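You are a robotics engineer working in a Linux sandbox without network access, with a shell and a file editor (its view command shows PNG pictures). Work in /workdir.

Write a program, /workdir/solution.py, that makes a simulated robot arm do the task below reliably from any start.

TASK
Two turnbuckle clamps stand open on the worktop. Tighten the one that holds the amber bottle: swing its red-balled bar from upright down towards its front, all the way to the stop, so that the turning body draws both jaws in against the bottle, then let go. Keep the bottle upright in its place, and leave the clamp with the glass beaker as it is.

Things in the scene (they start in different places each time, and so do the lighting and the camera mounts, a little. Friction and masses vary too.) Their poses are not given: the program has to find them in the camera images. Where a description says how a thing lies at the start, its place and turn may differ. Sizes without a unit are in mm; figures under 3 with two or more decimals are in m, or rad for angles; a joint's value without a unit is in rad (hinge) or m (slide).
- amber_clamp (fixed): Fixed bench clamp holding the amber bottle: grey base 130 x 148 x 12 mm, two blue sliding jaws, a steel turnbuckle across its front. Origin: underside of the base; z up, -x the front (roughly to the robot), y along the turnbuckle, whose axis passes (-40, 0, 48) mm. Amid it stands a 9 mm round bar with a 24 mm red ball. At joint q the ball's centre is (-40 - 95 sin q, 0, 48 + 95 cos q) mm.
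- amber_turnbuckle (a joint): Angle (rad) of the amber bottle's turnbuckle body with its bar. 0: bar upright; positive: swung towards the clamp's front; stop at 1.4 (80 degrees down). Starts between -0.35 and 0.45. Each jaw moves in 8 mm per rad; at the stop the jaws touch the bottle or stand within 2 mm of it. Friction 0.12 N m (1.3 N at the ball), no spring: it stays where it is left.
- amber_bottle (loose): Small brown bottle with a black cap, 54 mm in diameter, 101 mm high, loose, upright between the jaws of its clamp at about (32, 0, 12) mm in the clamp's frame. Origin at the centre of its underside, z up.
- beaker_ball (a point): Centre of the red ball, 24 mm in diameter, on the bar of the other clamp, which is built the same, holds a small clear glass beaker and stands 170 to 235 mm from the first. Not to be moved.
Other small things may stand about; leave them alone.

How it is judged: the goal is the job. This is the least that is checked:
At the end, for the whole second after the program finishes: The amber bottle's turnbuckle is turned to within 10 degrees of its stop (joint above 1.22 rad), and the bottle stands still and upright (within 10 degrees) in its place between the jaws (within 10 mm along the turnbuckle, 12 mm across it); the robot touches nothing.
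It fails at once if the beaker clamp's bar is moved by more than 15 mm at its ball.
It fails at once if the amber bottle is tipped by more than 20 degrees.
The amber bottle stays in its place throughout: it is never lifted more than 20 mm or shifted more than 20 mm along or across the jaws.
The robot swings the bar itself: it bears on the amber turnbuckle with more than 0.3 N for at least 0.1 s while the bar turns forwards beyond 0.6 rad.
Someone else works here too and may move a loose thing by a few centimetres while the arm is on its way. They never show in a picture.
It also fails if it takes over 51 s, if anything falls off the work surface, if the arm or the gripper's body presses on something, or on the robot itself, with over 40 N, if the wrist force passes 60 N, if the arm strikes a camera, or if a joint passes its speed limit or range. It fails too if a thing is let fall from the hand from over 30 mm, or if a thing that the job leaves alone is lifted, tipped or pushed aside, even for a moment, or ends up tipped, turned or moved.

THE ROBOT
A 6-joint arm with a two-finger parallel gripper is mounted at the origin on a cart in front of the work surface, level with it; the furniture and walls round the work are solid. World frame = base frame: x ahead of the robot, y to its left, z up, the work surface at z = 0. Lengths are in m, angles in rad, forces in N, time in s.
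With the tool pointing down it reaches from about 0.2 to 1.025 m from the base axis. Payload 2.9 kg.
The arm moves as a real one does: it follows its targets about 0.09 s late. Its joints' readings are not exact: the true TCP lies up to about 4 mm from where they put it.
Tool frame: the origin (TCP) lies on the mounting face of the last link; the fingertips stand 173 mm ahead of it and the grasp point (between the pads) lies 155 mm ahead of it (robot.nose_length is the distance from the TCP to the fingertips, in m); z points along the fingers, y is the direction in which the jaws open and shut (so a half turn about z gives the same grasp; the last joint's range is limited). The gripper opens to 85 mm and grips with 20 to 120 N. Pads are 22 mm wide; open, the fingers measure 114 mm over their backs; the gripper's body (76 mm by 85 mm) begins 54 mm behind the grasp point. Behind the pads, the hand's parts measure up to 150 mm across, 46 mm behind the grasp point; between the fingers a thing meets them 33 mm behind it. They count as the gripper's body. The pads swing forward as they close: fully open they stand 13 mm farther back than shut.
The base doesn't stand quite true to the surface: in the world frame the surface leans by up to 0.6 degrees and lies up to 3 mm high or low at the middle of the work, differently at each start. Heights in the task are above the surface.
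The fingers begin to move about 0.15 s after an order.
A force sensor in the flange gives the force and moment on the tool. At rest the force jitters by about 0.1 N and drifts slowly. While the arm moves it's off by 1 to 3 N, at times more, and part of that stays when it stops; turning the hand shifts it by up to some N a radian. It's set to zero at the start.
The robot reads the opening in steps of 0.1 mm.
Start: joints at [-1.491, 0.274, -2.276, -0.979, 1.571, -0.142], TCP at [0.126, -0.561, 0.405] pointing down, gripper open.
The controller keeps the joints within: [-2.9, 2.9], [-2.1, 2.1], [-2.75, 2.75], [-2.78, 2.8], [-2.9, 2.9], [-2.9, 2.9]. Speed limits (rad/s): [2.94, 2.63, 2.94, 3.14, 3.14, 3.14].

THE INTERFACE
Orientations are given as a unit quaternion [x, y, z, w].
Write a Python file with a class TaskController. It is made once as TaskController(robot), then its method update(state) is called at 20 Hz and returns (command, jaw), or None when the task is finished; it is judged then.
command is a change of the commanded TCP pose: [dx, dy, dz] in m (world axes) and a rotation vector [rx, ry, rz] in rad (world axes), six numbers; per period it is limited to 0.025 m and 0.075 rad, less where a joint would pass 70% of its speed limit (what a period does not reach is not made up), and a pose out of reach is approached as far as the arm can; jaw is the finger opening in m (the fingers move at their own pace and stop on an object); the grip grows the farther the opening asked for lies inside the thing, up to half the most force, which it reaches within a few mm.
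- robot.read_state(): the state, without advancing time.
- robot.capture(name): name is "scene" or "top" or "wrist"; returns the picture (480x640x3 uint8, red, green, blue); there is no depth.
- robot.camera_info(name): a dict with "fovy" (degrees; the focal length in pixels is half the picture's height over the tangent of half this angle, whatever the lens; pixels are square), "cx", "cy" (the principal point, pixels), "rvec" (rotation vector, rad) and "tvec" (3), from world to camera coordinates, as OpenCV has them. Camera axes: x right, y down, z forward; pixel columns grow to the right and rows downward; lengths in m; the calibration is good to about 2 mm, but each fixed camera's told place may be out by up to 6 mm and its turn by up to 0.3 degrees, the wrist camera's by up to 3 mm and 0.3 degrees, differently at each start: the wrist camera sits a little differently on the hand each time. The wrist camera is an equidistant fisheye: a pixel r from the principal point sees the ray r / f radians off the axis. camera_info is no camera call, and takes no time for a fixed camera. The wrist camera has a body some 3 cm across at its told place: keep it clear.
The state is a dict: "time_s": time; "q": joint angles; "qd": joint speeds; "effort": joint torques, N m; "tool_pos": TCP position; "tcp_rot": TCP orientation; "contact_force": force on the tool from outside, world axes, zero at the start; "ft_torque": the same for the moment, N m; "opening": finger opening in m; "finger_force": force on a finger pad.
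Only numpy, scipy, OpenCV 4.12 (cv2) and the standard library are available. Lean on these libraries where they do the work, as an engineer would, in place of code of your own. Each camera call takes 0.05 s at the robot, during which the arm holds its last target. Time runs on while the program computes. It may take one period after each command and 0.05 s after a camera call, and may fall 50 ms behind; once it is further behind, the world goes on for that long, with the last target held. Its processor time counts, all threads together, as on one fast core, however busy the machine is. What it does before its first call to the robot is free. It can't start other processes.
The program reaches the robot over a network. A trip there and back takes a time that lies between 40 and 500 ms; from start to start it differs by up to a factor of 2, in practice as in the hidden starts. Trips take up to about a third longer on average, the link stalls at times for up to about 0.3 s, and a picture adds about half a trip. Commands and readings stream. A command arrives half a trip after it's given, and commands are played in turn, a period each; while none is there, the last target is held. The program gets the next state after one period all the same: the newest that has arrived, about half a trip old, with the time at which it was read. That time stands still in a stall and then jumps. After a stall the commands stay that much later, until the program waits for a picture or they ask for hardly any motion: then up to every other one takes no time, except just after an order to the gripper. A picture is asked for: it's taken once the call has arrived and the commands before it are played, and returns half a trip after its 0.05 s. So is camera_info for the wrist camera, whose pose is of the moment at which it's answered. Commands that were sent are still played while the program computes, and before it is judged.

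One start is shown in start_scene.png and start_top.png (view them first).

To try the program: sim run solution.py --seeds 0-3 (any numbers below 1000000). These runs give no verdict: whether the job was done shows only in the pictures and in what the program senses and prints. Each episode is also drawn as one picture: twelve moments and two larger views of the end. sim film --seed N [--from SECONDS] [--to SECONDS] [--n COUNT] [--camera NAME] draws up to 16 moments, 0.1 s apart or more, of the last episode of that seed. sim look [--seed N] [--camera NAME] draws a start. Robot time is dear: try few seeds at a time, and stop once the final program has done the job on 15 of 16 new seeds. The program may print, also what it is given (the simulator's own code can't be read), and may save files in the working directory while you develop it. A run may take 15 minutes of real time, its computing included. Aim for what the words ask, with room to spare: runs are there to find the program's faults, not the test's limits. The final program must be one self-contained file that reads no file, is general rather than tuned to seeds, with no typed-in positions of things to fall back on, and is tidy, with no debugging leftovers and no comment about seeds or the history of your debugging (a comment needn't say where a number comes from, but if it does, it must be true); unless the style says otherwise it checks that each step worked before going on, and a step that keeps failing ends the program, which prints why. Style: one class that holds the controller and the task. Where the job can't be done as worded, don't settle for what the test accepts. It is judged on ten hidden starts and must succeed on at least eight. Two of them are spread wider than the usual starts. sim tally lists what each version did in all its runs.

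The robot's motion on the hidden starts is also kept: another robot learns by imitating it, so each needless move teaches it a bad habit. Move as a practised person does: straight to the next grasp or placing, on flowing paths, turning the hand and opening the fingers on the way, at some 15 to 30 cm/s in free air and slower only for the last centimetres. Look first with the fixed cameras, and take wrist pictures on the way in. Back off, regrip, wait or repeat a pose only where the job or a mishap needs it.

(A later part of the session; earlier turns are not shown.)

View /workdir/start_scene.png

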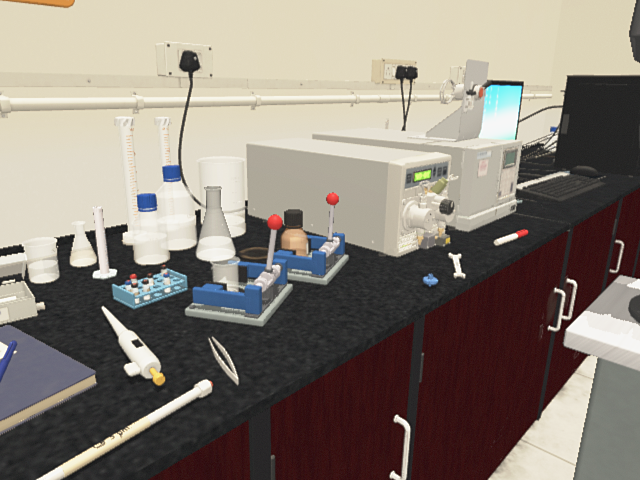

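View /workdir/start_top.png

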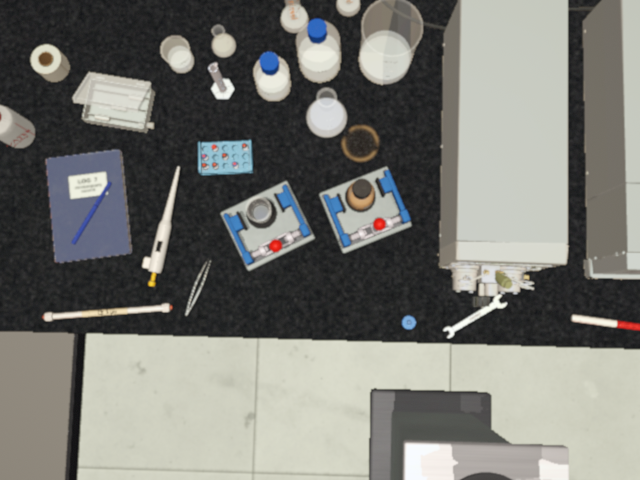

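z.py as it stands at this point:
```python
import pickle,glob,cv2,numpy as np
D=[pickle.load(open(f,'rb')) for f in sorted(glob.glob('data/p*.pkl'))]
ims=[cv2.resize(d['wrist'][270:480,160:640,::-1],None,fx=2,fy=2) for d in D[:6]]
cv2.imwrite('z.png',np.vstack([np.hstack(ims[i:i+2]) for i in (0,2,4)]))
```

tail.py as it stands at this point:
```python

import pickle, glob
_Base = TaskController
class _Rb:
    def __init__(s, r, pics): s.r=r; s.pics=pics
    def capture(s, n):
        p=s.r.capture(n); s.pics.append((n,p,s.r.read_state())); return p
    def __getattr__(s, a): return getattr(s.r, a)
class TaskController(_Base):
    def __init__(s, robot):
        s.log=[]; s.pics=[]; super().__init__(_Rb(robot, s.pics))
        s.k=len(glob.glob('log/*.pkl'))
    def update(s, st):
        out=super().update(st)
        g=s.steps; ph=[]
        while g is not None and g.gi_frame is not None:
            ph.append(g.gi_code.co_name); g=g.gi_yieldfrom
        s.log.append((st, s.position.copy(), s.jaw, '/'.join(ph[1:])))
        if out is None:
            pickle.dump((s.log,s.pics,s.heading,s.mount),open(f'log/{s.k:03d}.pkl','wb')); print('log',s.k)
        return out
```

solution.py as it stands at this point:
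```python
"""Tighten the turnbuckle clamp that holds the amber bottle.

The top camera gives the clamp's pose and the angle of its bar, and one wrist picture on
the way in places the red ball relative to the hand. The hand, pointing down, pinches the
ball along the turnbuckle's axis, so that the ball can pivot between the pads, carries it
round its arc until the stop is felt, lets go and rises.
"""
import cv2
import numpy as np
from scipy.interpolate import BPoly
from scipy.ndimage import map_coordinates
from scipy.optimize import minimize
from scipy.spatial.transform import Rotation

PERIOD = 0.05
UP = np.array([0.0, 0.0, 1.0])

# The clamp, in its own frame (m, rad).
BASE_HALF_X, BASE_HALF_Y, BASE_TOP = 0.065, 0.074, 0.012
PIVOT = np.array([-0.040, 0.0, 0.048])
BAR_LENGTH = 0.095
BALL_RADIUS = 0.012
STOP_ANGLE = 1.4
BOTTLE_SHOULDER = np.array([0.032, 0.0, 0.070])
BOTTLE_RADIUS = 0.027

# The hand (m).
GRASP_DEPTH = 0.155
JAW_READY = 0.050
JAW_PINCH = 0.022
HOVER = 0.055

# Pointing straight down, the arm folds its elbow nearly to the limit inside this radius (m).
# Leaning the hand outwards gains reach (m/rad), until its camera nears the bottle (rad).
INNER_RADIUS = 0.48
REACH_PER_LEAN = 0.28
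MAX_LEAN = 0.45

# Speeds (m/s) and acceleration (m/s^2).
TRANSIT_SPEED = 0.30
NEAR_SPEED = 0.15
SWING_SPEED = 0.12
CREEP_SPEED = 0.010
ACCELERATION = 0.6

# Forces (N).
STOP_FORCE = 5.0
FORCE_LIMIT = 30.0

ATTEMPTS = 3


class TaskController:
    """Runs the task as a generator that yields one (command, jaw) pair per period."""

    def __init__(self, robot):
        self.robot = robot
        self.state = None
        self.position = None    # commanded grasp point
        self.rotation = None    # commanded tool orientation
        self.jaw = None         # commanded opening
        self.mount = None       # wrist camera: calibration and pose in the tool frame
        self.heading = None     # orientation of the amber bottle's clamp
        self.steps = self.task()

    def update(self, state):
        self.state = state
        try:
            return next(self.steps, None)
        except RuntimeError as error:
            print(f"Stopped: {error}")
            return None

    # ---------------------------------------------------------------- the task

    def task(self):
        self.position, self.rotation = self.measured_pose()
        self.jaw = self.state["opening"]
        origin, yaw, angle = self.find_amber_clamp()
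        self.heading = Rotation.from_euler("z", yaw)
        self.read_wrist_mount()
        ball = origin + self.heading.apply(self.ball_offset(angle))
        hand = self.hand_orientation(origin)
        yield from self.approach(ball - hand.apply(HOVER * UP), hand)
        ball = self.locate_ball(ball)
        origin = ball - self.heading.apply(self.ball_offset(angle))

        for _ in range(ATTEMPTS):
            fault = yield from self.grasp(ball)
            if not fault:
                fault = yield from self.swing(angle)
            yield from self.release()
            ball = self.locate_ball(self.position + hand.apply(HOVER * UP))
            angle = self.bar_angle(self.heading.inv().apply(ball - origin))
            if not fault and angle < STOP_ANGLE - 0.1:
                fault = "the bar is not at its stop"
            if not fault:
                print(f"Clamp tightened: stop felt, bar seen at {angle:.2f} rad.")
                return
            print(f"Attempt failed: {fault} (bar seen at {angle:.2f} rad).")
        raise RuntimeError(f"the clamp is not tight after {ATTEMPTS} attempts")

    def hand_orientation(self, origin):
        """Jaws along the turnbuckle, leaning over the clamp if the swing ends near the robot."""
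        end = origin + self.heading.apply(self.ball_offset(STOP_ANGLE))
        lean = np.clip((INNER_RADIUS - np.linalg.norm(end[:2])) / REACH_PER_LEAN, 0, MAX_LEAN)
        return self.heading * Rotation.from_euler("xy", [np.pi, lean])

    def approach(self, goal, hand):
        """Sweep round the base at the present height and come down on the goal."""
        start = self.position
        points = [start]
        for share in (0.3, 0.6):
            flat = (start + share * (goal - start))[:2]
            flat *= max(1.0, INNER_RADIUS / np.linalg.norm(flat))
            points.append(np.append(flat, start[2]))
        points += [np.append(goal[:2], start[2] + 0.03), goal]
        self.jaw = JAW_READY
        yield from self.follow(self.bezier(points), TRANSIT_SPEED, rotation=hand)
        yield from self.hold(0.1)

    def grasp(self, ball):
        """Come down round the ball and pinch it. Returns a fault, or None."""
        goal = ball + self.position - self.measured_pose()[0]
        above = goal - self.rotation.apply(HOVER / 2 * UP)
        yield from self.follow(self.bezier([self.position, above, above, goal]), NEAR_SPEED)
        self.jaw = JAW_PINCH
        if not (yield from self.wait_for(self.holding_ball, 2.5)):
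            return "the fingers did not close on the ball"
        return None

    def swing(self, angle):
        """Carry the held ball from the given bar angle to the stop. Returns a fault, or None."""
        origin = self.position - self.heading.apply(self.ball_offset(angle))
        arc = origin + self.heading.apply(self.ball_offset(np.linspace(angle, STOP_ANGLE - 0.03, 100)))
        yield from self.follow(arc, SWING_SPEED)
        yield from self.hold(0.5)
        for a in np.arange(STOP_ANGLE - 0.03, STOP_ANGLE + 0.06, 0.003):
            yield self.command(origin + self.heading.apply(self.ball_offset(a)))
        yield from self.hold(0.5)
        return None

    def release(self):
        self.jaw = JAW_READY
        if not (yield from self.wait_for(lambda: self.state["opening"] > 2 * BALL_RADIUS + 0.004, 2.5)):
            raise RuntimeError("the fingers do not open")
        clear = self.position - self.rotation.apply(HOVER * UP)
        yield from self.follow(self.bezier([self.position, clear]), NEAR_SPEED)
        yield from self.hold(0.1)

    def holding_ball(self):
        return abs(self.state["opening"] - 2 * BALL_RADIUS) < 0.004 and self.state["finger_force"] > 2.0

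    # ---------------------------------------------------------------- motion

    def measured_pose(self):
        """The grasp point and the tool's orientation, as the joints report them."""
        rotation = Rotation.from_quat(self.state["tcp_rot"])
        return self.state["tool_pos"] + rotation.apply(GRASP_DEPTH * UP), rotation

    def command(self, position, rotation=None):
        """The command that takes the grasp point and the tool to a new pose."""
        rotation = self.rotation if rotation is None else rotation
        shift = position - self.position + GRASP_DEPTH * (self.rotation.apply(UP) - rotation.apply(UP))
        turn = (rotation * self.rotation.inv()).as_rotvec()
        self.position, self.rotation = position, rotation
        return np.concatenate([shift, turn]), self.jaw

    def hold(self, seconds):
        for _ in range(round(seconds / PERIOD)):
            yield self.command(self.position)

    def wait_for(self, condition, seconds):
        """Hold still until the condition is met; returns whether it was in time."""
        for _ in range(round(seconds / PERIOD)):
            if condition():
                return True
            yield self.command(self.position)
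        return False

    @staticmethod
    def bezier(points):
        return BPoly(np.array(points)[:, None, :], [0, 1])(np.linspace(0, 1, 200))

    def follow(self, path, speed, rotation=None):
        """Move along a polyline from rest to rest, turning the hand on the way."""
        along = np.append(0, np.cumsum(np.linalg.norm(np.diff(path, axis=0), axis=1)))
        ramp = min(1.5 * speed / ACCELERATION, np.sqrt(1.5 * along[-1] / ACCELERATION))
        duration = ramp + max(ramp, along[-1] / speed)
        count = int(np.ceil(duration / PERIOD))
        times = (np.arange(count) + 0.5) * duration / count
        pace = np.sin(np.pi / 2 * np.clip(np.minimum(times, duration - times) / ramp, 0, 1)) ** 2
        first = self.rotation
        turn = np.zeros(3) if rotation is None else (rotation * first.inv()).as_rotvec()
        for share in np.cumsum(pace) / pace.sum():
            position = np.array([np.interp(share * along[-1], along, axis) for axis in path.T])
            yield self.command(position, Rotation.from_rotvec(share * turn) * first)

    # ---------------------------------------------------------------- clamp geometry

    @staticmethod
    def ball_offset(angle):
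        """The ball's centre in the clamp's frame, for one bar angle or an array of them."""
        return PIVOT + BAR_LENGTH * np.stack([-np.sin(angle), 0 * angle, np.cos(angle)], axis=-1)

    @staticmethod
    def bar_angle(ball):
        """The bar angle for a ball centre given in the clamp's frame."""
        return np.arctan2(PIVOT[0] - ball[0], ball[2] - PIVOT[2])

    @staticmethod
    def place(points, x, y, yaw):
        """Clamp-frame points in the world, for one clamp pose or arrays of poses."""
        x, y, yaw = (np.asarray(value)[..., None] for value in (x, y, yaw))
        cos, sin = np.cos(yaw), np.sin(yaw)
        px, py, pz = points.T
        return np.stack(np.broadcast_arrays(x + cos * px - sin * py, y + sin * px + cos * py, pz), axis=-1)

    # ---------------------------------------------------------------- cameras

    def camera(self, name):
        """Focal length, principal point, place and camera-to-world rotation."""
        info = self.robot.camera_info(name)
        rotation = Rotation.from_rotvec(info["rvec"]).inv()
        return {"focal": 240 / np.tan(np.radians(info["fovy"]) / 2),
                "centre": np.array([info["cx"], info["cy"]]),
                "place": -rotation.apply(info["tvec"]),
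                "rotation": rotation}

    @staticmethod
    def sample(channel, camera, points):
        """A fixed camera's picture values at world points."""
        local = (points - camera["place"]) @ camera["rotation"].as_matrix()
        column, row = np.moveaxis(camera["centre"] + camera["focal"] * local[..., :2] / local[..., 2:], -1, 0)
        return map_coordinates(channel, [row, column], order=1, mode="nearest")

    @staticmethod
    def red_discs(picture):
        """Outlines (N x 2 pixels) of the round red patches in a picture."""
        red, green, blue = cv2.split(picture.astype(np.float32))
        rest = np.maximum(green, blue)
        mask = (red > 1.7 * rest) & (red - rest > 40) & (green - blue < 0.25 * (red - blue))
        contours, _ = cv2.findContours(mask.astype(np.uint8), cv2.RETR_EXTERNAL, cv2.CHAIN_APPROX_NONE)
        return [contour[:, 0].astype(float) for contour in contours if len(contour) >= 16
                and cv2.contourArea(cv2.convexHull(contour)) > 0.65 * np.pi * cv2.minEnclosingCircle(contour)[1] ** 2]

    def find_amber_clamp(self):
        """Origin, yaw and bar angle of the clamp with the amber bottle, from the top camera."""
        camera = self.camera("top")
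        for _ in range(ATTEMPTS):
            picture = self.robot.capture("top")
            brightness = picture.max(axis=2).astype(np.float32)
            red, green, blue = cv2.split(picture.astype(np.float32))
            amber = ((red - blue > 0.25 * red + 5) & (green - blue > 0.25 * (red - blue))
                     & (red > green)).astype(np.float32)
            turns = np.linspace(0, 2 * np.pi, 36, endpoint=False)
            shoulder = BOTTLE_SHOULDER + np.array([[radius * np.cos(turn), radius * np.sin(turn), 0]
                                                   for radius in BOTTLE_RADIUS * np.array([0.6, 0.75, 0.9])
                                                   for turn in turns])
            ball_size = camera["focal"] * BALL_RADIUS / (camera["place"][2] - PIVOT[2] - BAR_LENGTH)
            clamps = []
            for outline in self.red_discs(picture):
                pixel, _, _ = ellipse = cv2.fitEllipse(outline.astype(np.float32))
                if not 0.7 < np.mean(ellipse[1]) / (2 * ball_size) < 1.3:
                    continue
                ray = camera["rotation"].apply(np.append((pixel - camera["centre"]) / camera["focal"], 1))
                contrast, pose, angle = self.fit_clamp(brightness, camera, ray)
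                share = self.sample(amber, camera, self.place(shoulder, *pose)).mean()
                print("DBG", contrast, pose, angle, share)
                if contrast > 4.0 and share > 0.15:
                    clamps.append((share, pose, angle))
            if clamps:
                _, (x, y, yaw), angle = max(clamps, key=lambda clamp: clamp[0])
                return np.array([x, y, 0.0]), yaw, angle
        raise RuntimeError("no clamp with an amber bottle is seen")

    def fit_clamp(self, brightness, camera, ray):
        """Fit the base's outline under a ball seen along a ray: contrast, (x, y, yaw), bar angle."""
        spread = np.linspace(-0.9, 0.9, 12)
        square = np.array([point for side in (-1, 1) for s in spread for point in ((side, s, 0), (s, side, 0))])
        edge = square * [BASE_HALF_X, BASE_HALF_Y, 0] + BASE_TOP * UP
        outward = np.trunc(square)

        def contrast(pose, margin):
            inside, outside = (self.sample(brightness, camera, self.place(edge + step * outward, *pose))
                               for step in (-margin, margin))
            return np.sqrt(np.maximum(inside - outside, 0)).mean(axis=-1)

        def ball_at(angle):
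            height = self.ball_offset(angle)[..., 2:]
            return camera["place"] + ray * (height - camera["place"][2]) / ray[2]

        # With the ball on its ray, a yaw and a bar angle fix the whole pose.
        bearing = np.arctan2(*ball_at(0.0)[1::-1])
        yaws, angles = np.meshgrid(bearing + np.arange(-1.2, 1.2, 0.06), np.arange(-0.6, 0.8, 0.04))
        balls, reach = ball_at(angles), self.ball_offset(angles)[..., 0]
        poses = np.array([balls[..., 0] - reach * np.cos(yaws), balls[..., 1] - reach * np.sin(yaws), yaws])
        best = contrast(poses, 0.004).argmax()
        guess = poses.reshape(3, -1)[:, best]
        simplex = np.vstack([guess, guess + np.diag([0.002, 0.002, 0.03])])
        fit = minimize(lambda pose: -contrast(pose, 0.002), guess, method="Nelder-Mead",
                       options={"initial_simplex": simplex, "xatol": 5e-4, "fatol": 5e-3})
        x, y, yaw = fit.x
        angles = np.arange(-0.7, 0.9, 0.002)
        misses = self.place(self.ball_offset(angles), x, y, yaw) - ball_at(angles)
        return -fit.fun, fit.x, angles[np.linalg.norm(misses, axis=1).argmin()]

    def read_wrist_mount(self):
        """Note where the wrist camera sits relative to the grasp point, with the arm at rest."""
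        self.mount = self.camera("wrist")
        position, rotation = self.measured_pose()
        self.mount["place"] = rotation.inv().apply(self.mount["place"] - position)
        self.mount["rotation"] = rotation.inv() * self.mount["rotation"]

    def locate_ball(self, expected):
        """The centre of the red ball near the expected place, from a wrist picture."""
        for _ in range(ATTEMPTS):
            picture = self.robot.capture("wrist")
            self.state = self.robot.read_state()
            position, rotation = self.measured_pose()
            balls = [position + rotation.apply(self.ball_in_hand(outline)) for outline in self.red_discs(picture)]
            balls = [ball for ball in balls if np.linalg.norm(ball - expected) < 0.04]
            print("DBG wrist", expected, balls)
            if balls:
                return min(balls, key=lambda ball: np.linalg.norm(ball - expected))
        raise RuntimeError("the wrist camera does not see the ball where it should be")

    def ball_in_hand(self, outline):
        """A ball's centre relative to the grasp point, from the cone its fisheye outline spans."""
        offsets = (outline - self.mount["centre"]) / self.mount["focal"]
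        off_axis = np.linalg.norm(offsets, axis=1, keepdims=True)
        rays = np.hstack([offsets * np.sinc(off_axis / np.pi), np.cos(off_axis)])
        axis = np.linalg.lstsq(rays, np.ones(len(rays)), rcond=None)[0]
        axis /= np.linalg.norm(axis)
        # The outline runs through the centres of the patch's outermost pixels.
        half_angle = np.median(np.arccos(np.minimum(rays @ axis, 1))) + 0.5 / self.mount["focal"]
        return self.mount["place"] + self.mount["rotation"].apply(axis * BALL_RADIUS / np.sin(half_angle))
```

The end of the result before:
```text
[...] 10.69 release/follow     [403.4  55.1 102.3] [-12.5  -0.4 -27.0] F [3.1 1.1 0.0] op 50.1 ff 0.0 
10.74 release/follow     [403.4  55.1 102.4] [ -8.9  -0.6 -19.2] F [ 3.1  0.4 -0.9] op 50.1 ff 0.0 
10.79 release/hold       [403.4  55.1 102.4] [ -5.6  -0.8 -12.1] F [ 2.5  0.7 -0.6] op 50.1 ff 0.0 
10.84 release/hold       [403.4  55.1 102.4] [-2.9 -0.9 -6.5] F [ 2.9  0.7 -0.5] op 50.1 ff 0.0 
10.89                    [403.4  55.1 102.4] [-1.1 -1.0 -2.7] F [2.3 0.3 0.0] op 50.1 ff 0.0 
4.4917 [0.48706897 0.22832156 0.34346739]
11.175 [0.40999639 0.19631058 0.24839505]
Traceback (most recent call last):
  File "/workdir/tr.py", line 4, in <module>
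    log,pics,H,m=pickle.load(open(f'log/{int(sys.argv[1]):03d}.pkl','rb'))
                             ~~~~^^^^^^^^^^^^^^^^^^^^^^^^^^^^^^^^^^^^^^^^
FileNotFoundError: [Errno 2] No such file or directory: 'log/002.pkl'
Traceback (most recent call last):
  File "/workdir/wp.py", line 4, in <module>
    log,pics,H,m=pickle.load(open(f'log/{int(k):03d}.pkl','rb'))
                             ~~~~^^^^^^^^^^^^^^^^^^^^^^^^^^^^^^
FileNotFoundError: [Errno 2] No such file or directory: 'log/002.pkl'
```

```bash
cd /workdir; sed -i "s/^        s.k=len.*$//; s/^        if out is None:/        if out is None:\n            s.k=int(s.pics[0][1].sum())%1000/" tail.py; cat > z.py <<'E'
import pickle,glob,cv2,numpy as np,solution as S
from off0 import *
ims=[]
for d in D[:6]:
    c=S.TaskController(Rb(d));c.state=d['st'];c.read_wrist_mount();m=c.mount
    im=cv2.resize(d['wrist'][280:410,210:540,::-1],None,fx=3,fy=3,interpolation=cv2.INTER_CUBIC)
    zt=.1734-.013-.155;h=d['st']['opening']/2
    for s in(-1,1):
        P=np.array([[.011,s*h,zt],[-.011,s*h,zt],[-.011,s*h,zt-.0375],[.011,s*h,zt-.0375],[.011,s*h,zt],[.011,s*(h+.007),zt],[.011,s*(h+.007),zt-.0375]])
        l=m['rotation'].inv().apply(P-m['place']);r=np.hypot(l[:,0],l[:,1]);uv=m['centre']+m['focal']*l[:,:2]*(np.arctan2(r,l[:,2])/r)[:,None]
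        cv2.polylines(im,[((uv-[210,280]+.5)*3-.5).round().astype(np.int32)],False,(0,255,0))
    ims.append(im)
cv2.imwrite('z.png',np.vstack([np.hstack(ims[i:i+2]) for i in (0,2,4)]))
E
sed -n '1,8p' off.py > off0.py; python3 z.py
```

View /workdir/z.png

View /workdir/pics/film_9_11.png

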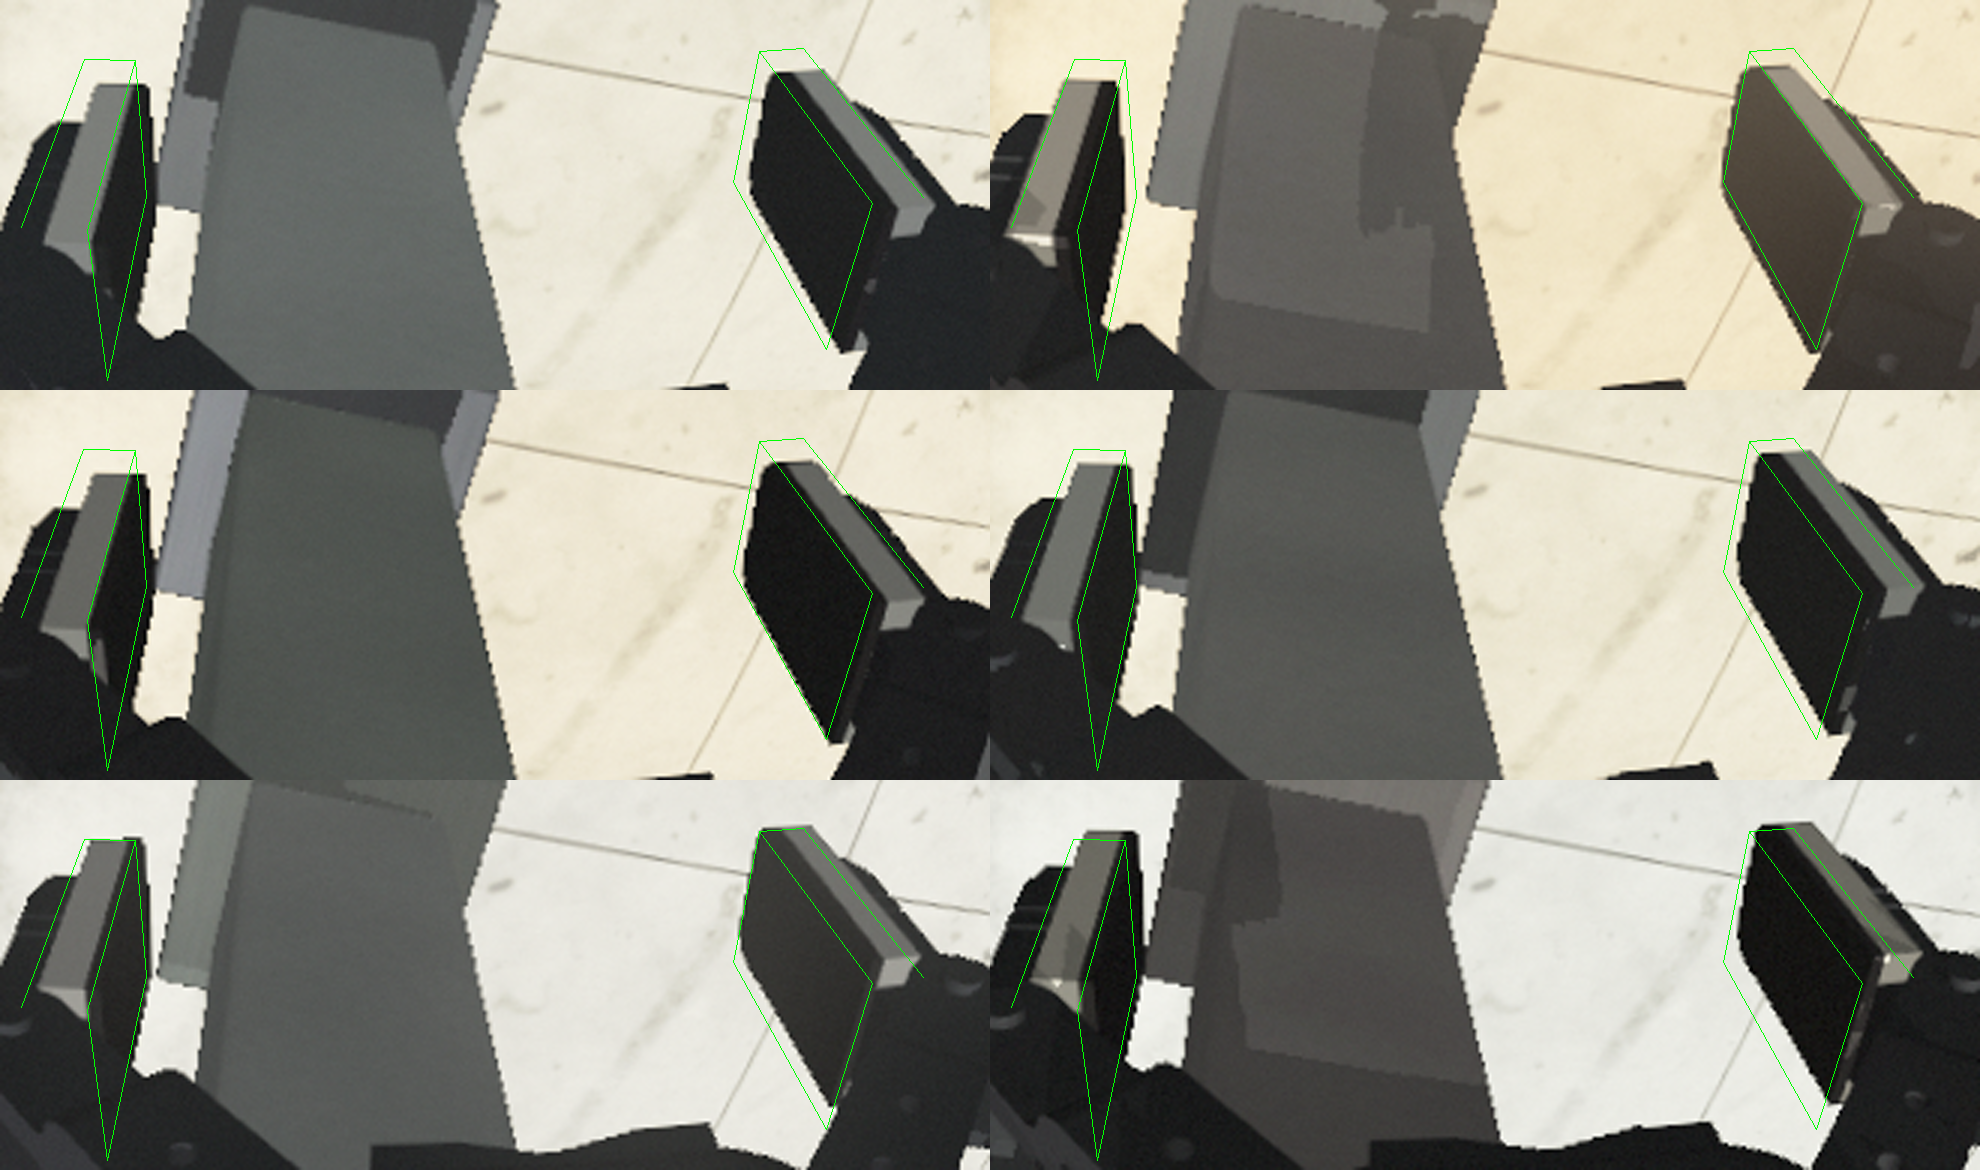

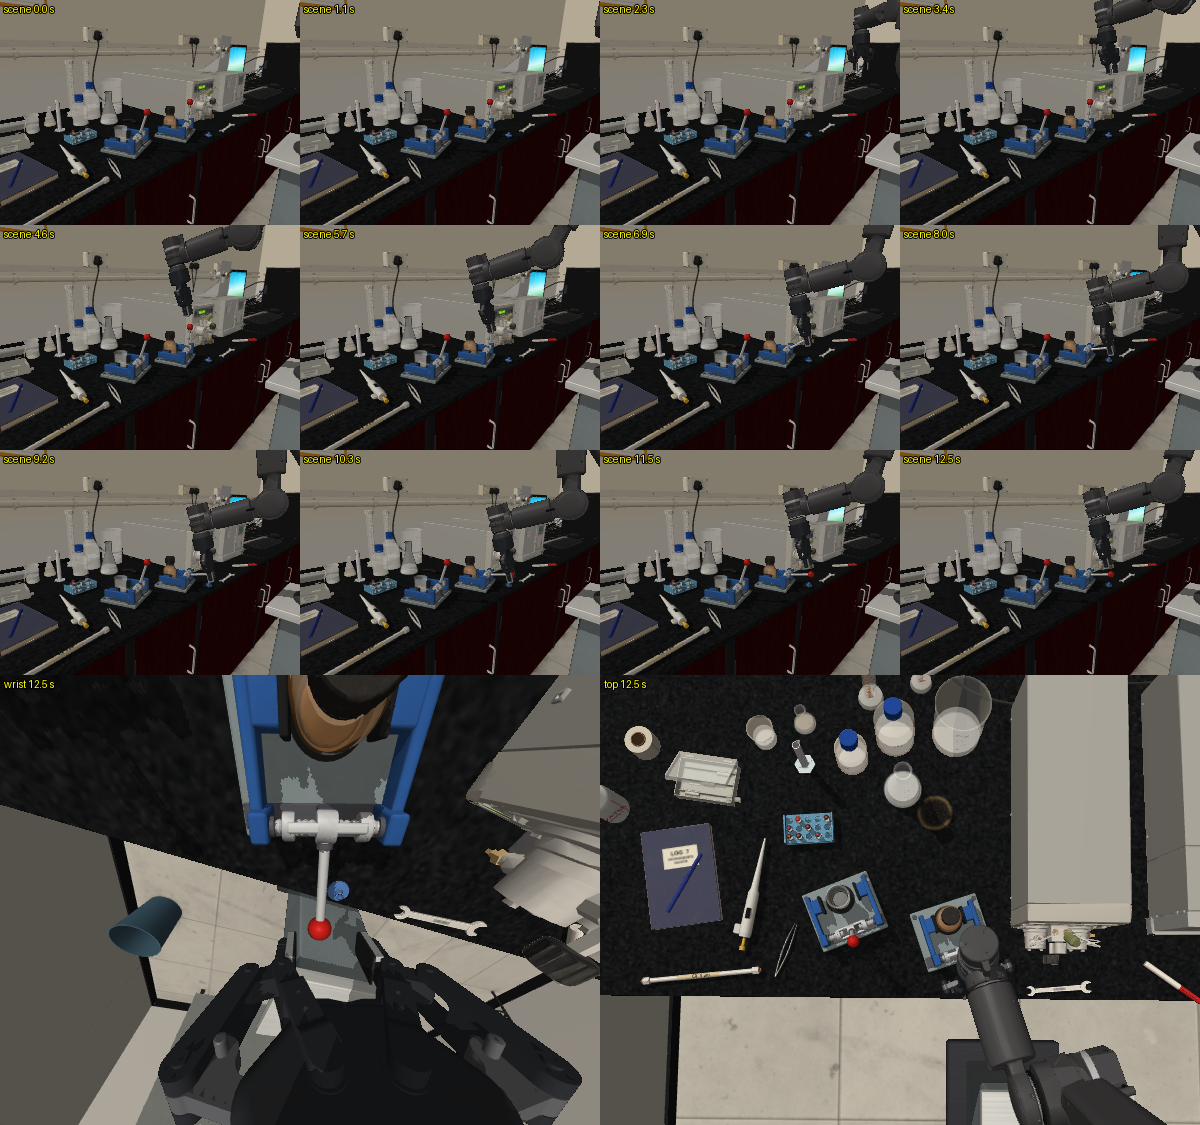

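```bash
cd /workdir; python3 - <<'E'
s=open('solution.py').read()
def rep(a,b):
    global s
    assert a in s,a
    s=s.replace(a,b)
def between(a,b,new):
    global s
    i=s.index(a);j=s.index(b,i);s=s[:i]+new+s[j:]
rep('import minimize','import brute, minimize')
rep('''JAW_READY = 0.050
JAW_PINCH = 0.022
''','''PAD_HALF_WIDTH = 0.011
PAD_RUBBER = 0.0015
PAD_SETBACK = 0.013     # of the fully open pads
JAW_READY = 0.045
JAW_PINCH = 0.0233      # light: the ball slips in the pads before the bar is strained
''')
rep('self.read_wrist_mount()','self.calibrate_wrist_camera()')
rep('''"centre": np.array([info["cx"], info["cy"]]),
''','''"centre": np.array([info["cx"], info["cy"]]),
                "fisheye": name == "wrist",
''')
between('''        """A fixed camera's picture''','''    @staticmethod
    def red_discs''','''        """A picture's values at points given in the frame that the camera's pose refers to."""
        x, y, z = np.moveaxis((points - camera["place"]) @ camera["rotation"].as_matrix(), -1, 0)
        sideways = np.hypot(x, y)
        scale = camera["focal"] * (np.arctan2(sideways, z) / sideways if camera["fisheye"] else 1 / z)
        cx, cy = camera["centre"]
        return map_coordinates(channel, [cy + scale * y, cx + scale * x], order=1, mode="nearest")

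    def edge_contrast(self, brightness, camera, bright, dark):
        """How consistently the picture is brighter at one set of points than at their partners."""
        step = self.sample(brightness, camera, bright) - self.sample(brightness, camera, dark)
        return np.sqrt(np.maximum(step, 0)).mean(axis=-1)

''')
between('''            inside, outside =''','''        def ball_at''','''            return self.edge_contrast(brightness, camera, self.place(edge - margin * outward, *pose),
                                      self.place(edge + margin * outward, *pose))

''')
between('    def read_wrist_mount','    def locate_ball','''    def calibrate_wrist_camera(self):
        """Find where the wrist camera sits relative to the grasp point, from its view of the open pads."""
        self.mount = self.camera("wrist")
        position, rotation = self.measured_pose()
        self.mount["place"] = rotation.inv().apply(self.mount["place"] - position)
        self.mount["rotation"] = rotation.inv() * self.mount["rotation"]
        brightness = self.robot.capture("wrist").max(axis=2).astype(np.float32)

        # Edges of the dark pads: two ends, and the direction in which it is brighter.
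        x, y = PAD_HALF_WIDTH, self.state["opening"] / 2
        z = self.robot.nose_length - PAD_SETBACK - GRASP_DEPTH
        edges = np.array([[(x, y, z), (-x, y, z), (0, -1, 0)],
                          [(-x, y, z), (-x, y, z - 0.025), (0, -1, 0)],
                          [(x, y, z), (x, y + 0.006, z), (1, 0, 0)],
                          [(x, y + PAD_RUBBER, z), (x, y + PAD_RUBBER, z - 0.030), (0, 1, 0)]])
        first, last, brighter = np.concatenate([edges, edges * [1, -1, 1]]).transpose(1, 0, 2)
        points = np.concatenate(np.linspace(first, last, 10)[1:-1])
        margin = 0.0006 * np.tile(brighter, (8, 1))

        def cost(shift_mm):
            shifted = points - shift_mm / 1000
            return -self.edge_contrast(brightness, self.mount, shifted + margin, shifted - margin)

        shift_mm = brute(cost, [(-4, 4)] * 3, Ns=9)
        print("DBG mount", shift_mm, cost(shift_mm))
        if cost(shift_mm) < -4.0 and np.abs(shift_mm).max() < 6:
            self.mount["place"] += shift_mm / 1000
        else:
            print("The pads are not seen clearly: using the wrist camera's told place.")

''')
open('solution.py','w').write(s)
E
sed -i 's/c=S.TaskController(Rb(d));c.state=d\[.st.\];c.read_wrist_mount()/Rb.nose_length=.1734;c=S.TaskController(Rb(d));c.state=d["st"];import time;t=time.time();c.calibrate_wrist_camera();print(time.time()-t)/' z.py; python3 z.py
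```

View /workdir/z.png

```text
DBG mount [ 0.9433 -1.9992  4.1471] -10.467777
0.06366205215454102
DBG mount [0.5725 0.9123 3.9746] -10.142337
0.053557634353637695
DBG mount [ 2.2639 -1.2886  1.6578] -10.919653
0.0522918701171875
DBG mount [ 0.0466 -0.9333  3.0097] -9.277975
0.05893063545227051
DBG mount [-0.9251 -1.0983  0.9795] -9.64175
0.05419921875
DBG mount [-2.3117 -1.7353  2.1248] -10.272076
0.05452108383178711
```

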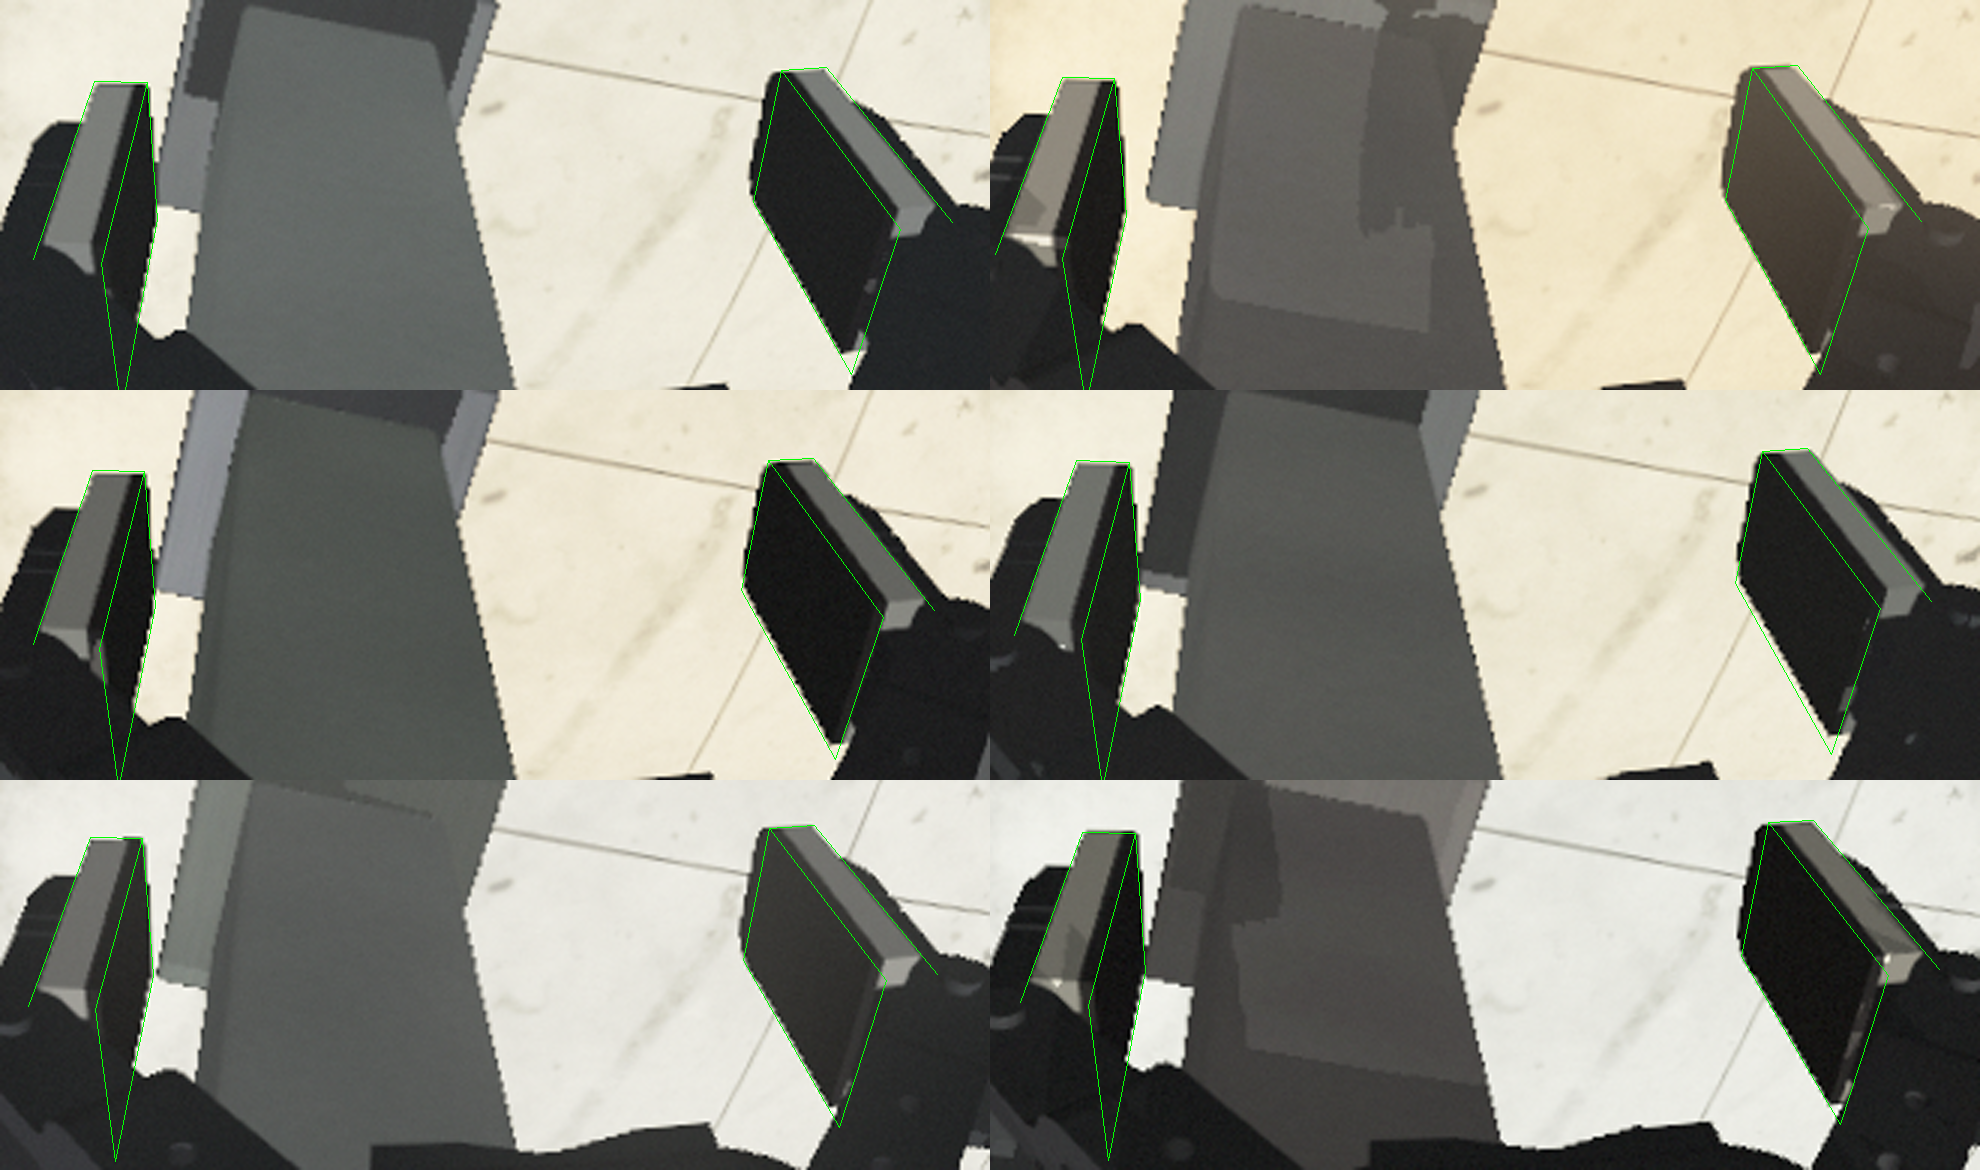

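```bash
cd /workdir; cat > z2.py <<'E'
import solution as S,io,contextlib,itertools
from off0 import *
Rb.nose_length=.1734
res=[]
for w,r,sb in itertools.product((.0105,.011,.0115),(.0015,.002,.0025,.003),(.013,.0145)):
    S.PAD_HALF_WIDTH,S.PAD_RUBBER,S.PAD_SETBACK=w,r,sb
    f=io.StringIO()
    with contextlib.redirect_stdout(f):
        for d in D[:6]:
            c=S.TaskController(Rb(d));c.state=d['st'];c.calibrate_wrist_camera()
    a=np.array([[float(x) for x in l[10:].replace('[',' ').replace(']',' ').split()] for l in f.getvalue().splitlines() if l.startswith('DBG')])
    print(w,r,sb,a.mean(0),a.std(0),a[:,1])
E
python3 z2.py
```

```text
0.0105 0.0015 0.013 [  0.2342  -0.8618   1.4122 -10.5242] [1.3492 0.9858 1.2772 0.5215] [-1.9239  1.1931 -1.2051 -0.8675 -0.9056 -1.4617]
0.0105 0.0015 0.0145 [  0.3125  -0.8513  -0.2852 -10.5752] [1.276  0.9933 1.6001 0.4559] [-1.9374  1.2083 -1.2051 -0.8675 -0.8443 -1.4617]
0.0105 0.002 0.013 [  0.4227  -0.932    0.9396 -11.0789] [1.4156 0.9799 1.2469 0.4534] [-1.8965  1.1407 -1.2864 -1.0277 -0.958  -1.5642]
0.0105 0.002 0.0145 [  0.4869  -0.9511  -0.6938 -11.0691] [1.4061 0.9949 1.2462 0.4577] [-1.9623  1.1406 -1.2863 -1.0401 -0.958  -1.6003]
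0.0105 0.0025 0.013 [  0.6804  -1.0295   0.5756 -11.2461] [1.3897 0.9662 1.241  0.3811] [-1.9967  1.0018 -1.347  -1.1218 -1.0283 -1.6851]
0.0105 0.0025 0.0145 [  0.7234  -1.0307  -0.9789 -11.2194] [1.3525 0.9648 1.371  0.4241] [-1.9707  1.0099 -1.3452 -1.1219 -1.0712 -1.685 ]
0.0105 0.003 0.013 [  0.9291  -1.083    0.2962 -10.8265] [1.357  0.9693 1.2904 0.3421] [-2.0246  0.9579 -1.3679 -1.1654 -1.1098 -1.7879]
0.0105 0.003 0.0145 [  0.9147  -1.0788  -1.2027 -10.8271] [1.3504 0.965  1.2984 0.3424] [-1.9966  0.9579 -1.3708 -1.1654 -1.1098 -1.788 ]
0.011 0.0015 0.013 [  0.0983  -1.0237   2.6489 -10.1203] [1.4426 0.939  1.1673 0.5357] [-1.9992  0.9123 -1.2886 -0.9333 -1.0983 -1.7353]
0.011 0.0015 0.0145 [  0.0372  -1.0357   1.1666 -10.1962] [1.4194 1.006  1.2904 0.3543] [-1.9992  1.1081 -1.3657 -1.18   -1.0983 -1.6794]
0.011 0.002 0.013 [  0.2878  -1.0329   2.3499 -10.22  ] [1.4698 0.9763 1.1098 0.5064] [-2.0792  0.9804 -1.3382 -0.9389 -1.1077 -1.7136]
0.011 0.002 0.0145 [  0.3979  -1.0557   0.6554 -10.2312] [1.4005 0.9755 1.7216 0.5168] [-2.0792  0.9805 -1.3382 -1.1951 -1.0035 -1.6988]
0.011 0.0025 0.013 [  0.9009  -1.0289   0.9395 -10.0078] [1.3991 0.9296 1.3996 0.4578] [-1.9524  0.9205 -1.3807 -1.0389 -1.0548 -1.6671]
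0.011 0.0025 0.0145 [ 0.7842 -1.0606 -0.0446 -9.9276] [1.5691 0.9749 1.5315 0.4536] [-1.969   1.0088 -1.3807 -1.2246 -1.0548 -1.7433]
0.011 0.003 0.013 [ 1.3135 -0.9945  0.3814 -9.3806] [1.4491 0.9941 1.174  0.3578] [-1.8371  1.0954 -1.4116 -0.9698 -1.0269 -1.8171]
0.011 0.003 0.0145 [ 1.2818 -0.9633 -1.0589 -9.3763] [1.4192 0.9531 1.1384 0.3658] [-1.7657  1.0369 -1.4126 -0.8784 -1.0271 -1.733 ]
0.0115 0.0015 0.013 [ 0.2115 -1.0704  3.3316 -9.5088] [1.7133 0.9345 1.6577 0.181 ] [-2.0041  0.874  -0.9999 -1.2669 -1.2364 -1.789 ]
0.0115 0.0015 0.0145 [ 0.1635 -1.0799  1.9163 -9.4946] [1.6314 0.934  1.5452 0.1993] [-2.004   0.8739 -1.0564 -1.2668 -1.2371 -1.7888]
0.0115 0.002 0.013 [ 0.4331 -1.086   2.9365 -9.2009] [1.7139 0.9462 1.4759 0.2463] [-2.0517  0.8869 -1.065  -1.2605 -1.2377 -1.7879]
0.0115 0.002 0.0145 [ 0.9099 -0.9181  0.5809 -9.1548] [1.7501 0.8794 1.2528 0.3475] [-1.6665  0.8868 -1.0708 -0.8586 -0.9923 -1.8071]
0.0115 0.0025 0.013 [ 1.4817 -0.8842  1.0233 -9.0312] [1.8855 1.0167 1.2299 0.3921] [-1.7261  1.2141 -1.1952 -0.8964 -0.8226 -1.8788]
0.0115 0.0025 0.0145 [ 1.3852 -0.8782 -0.2891 -9.0653] [1.8812 1.0205 1.2151 0.4545] [-1.7195  1.2129 -1.1124 -0.8956 -0.8229 -1.9317]
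0.0115 0.003 0.013 [ 1.8011 -0.7636  0.5368 -8.8237] [1.5186 0.8773 1.0146 0.2553] [-1.7198  1.0474 -1.0778 -0.7677 -0.7308 -1.3329]
0.0115 0.003 0.0145 [ 1.7546 -0.7404 -0.8693 -8.8659] [1.3644 0.8612 1.0632 0.2662] [-1.6401  1.0467 -0.9916 -0.7677 -0.7307 -1.3589]
```

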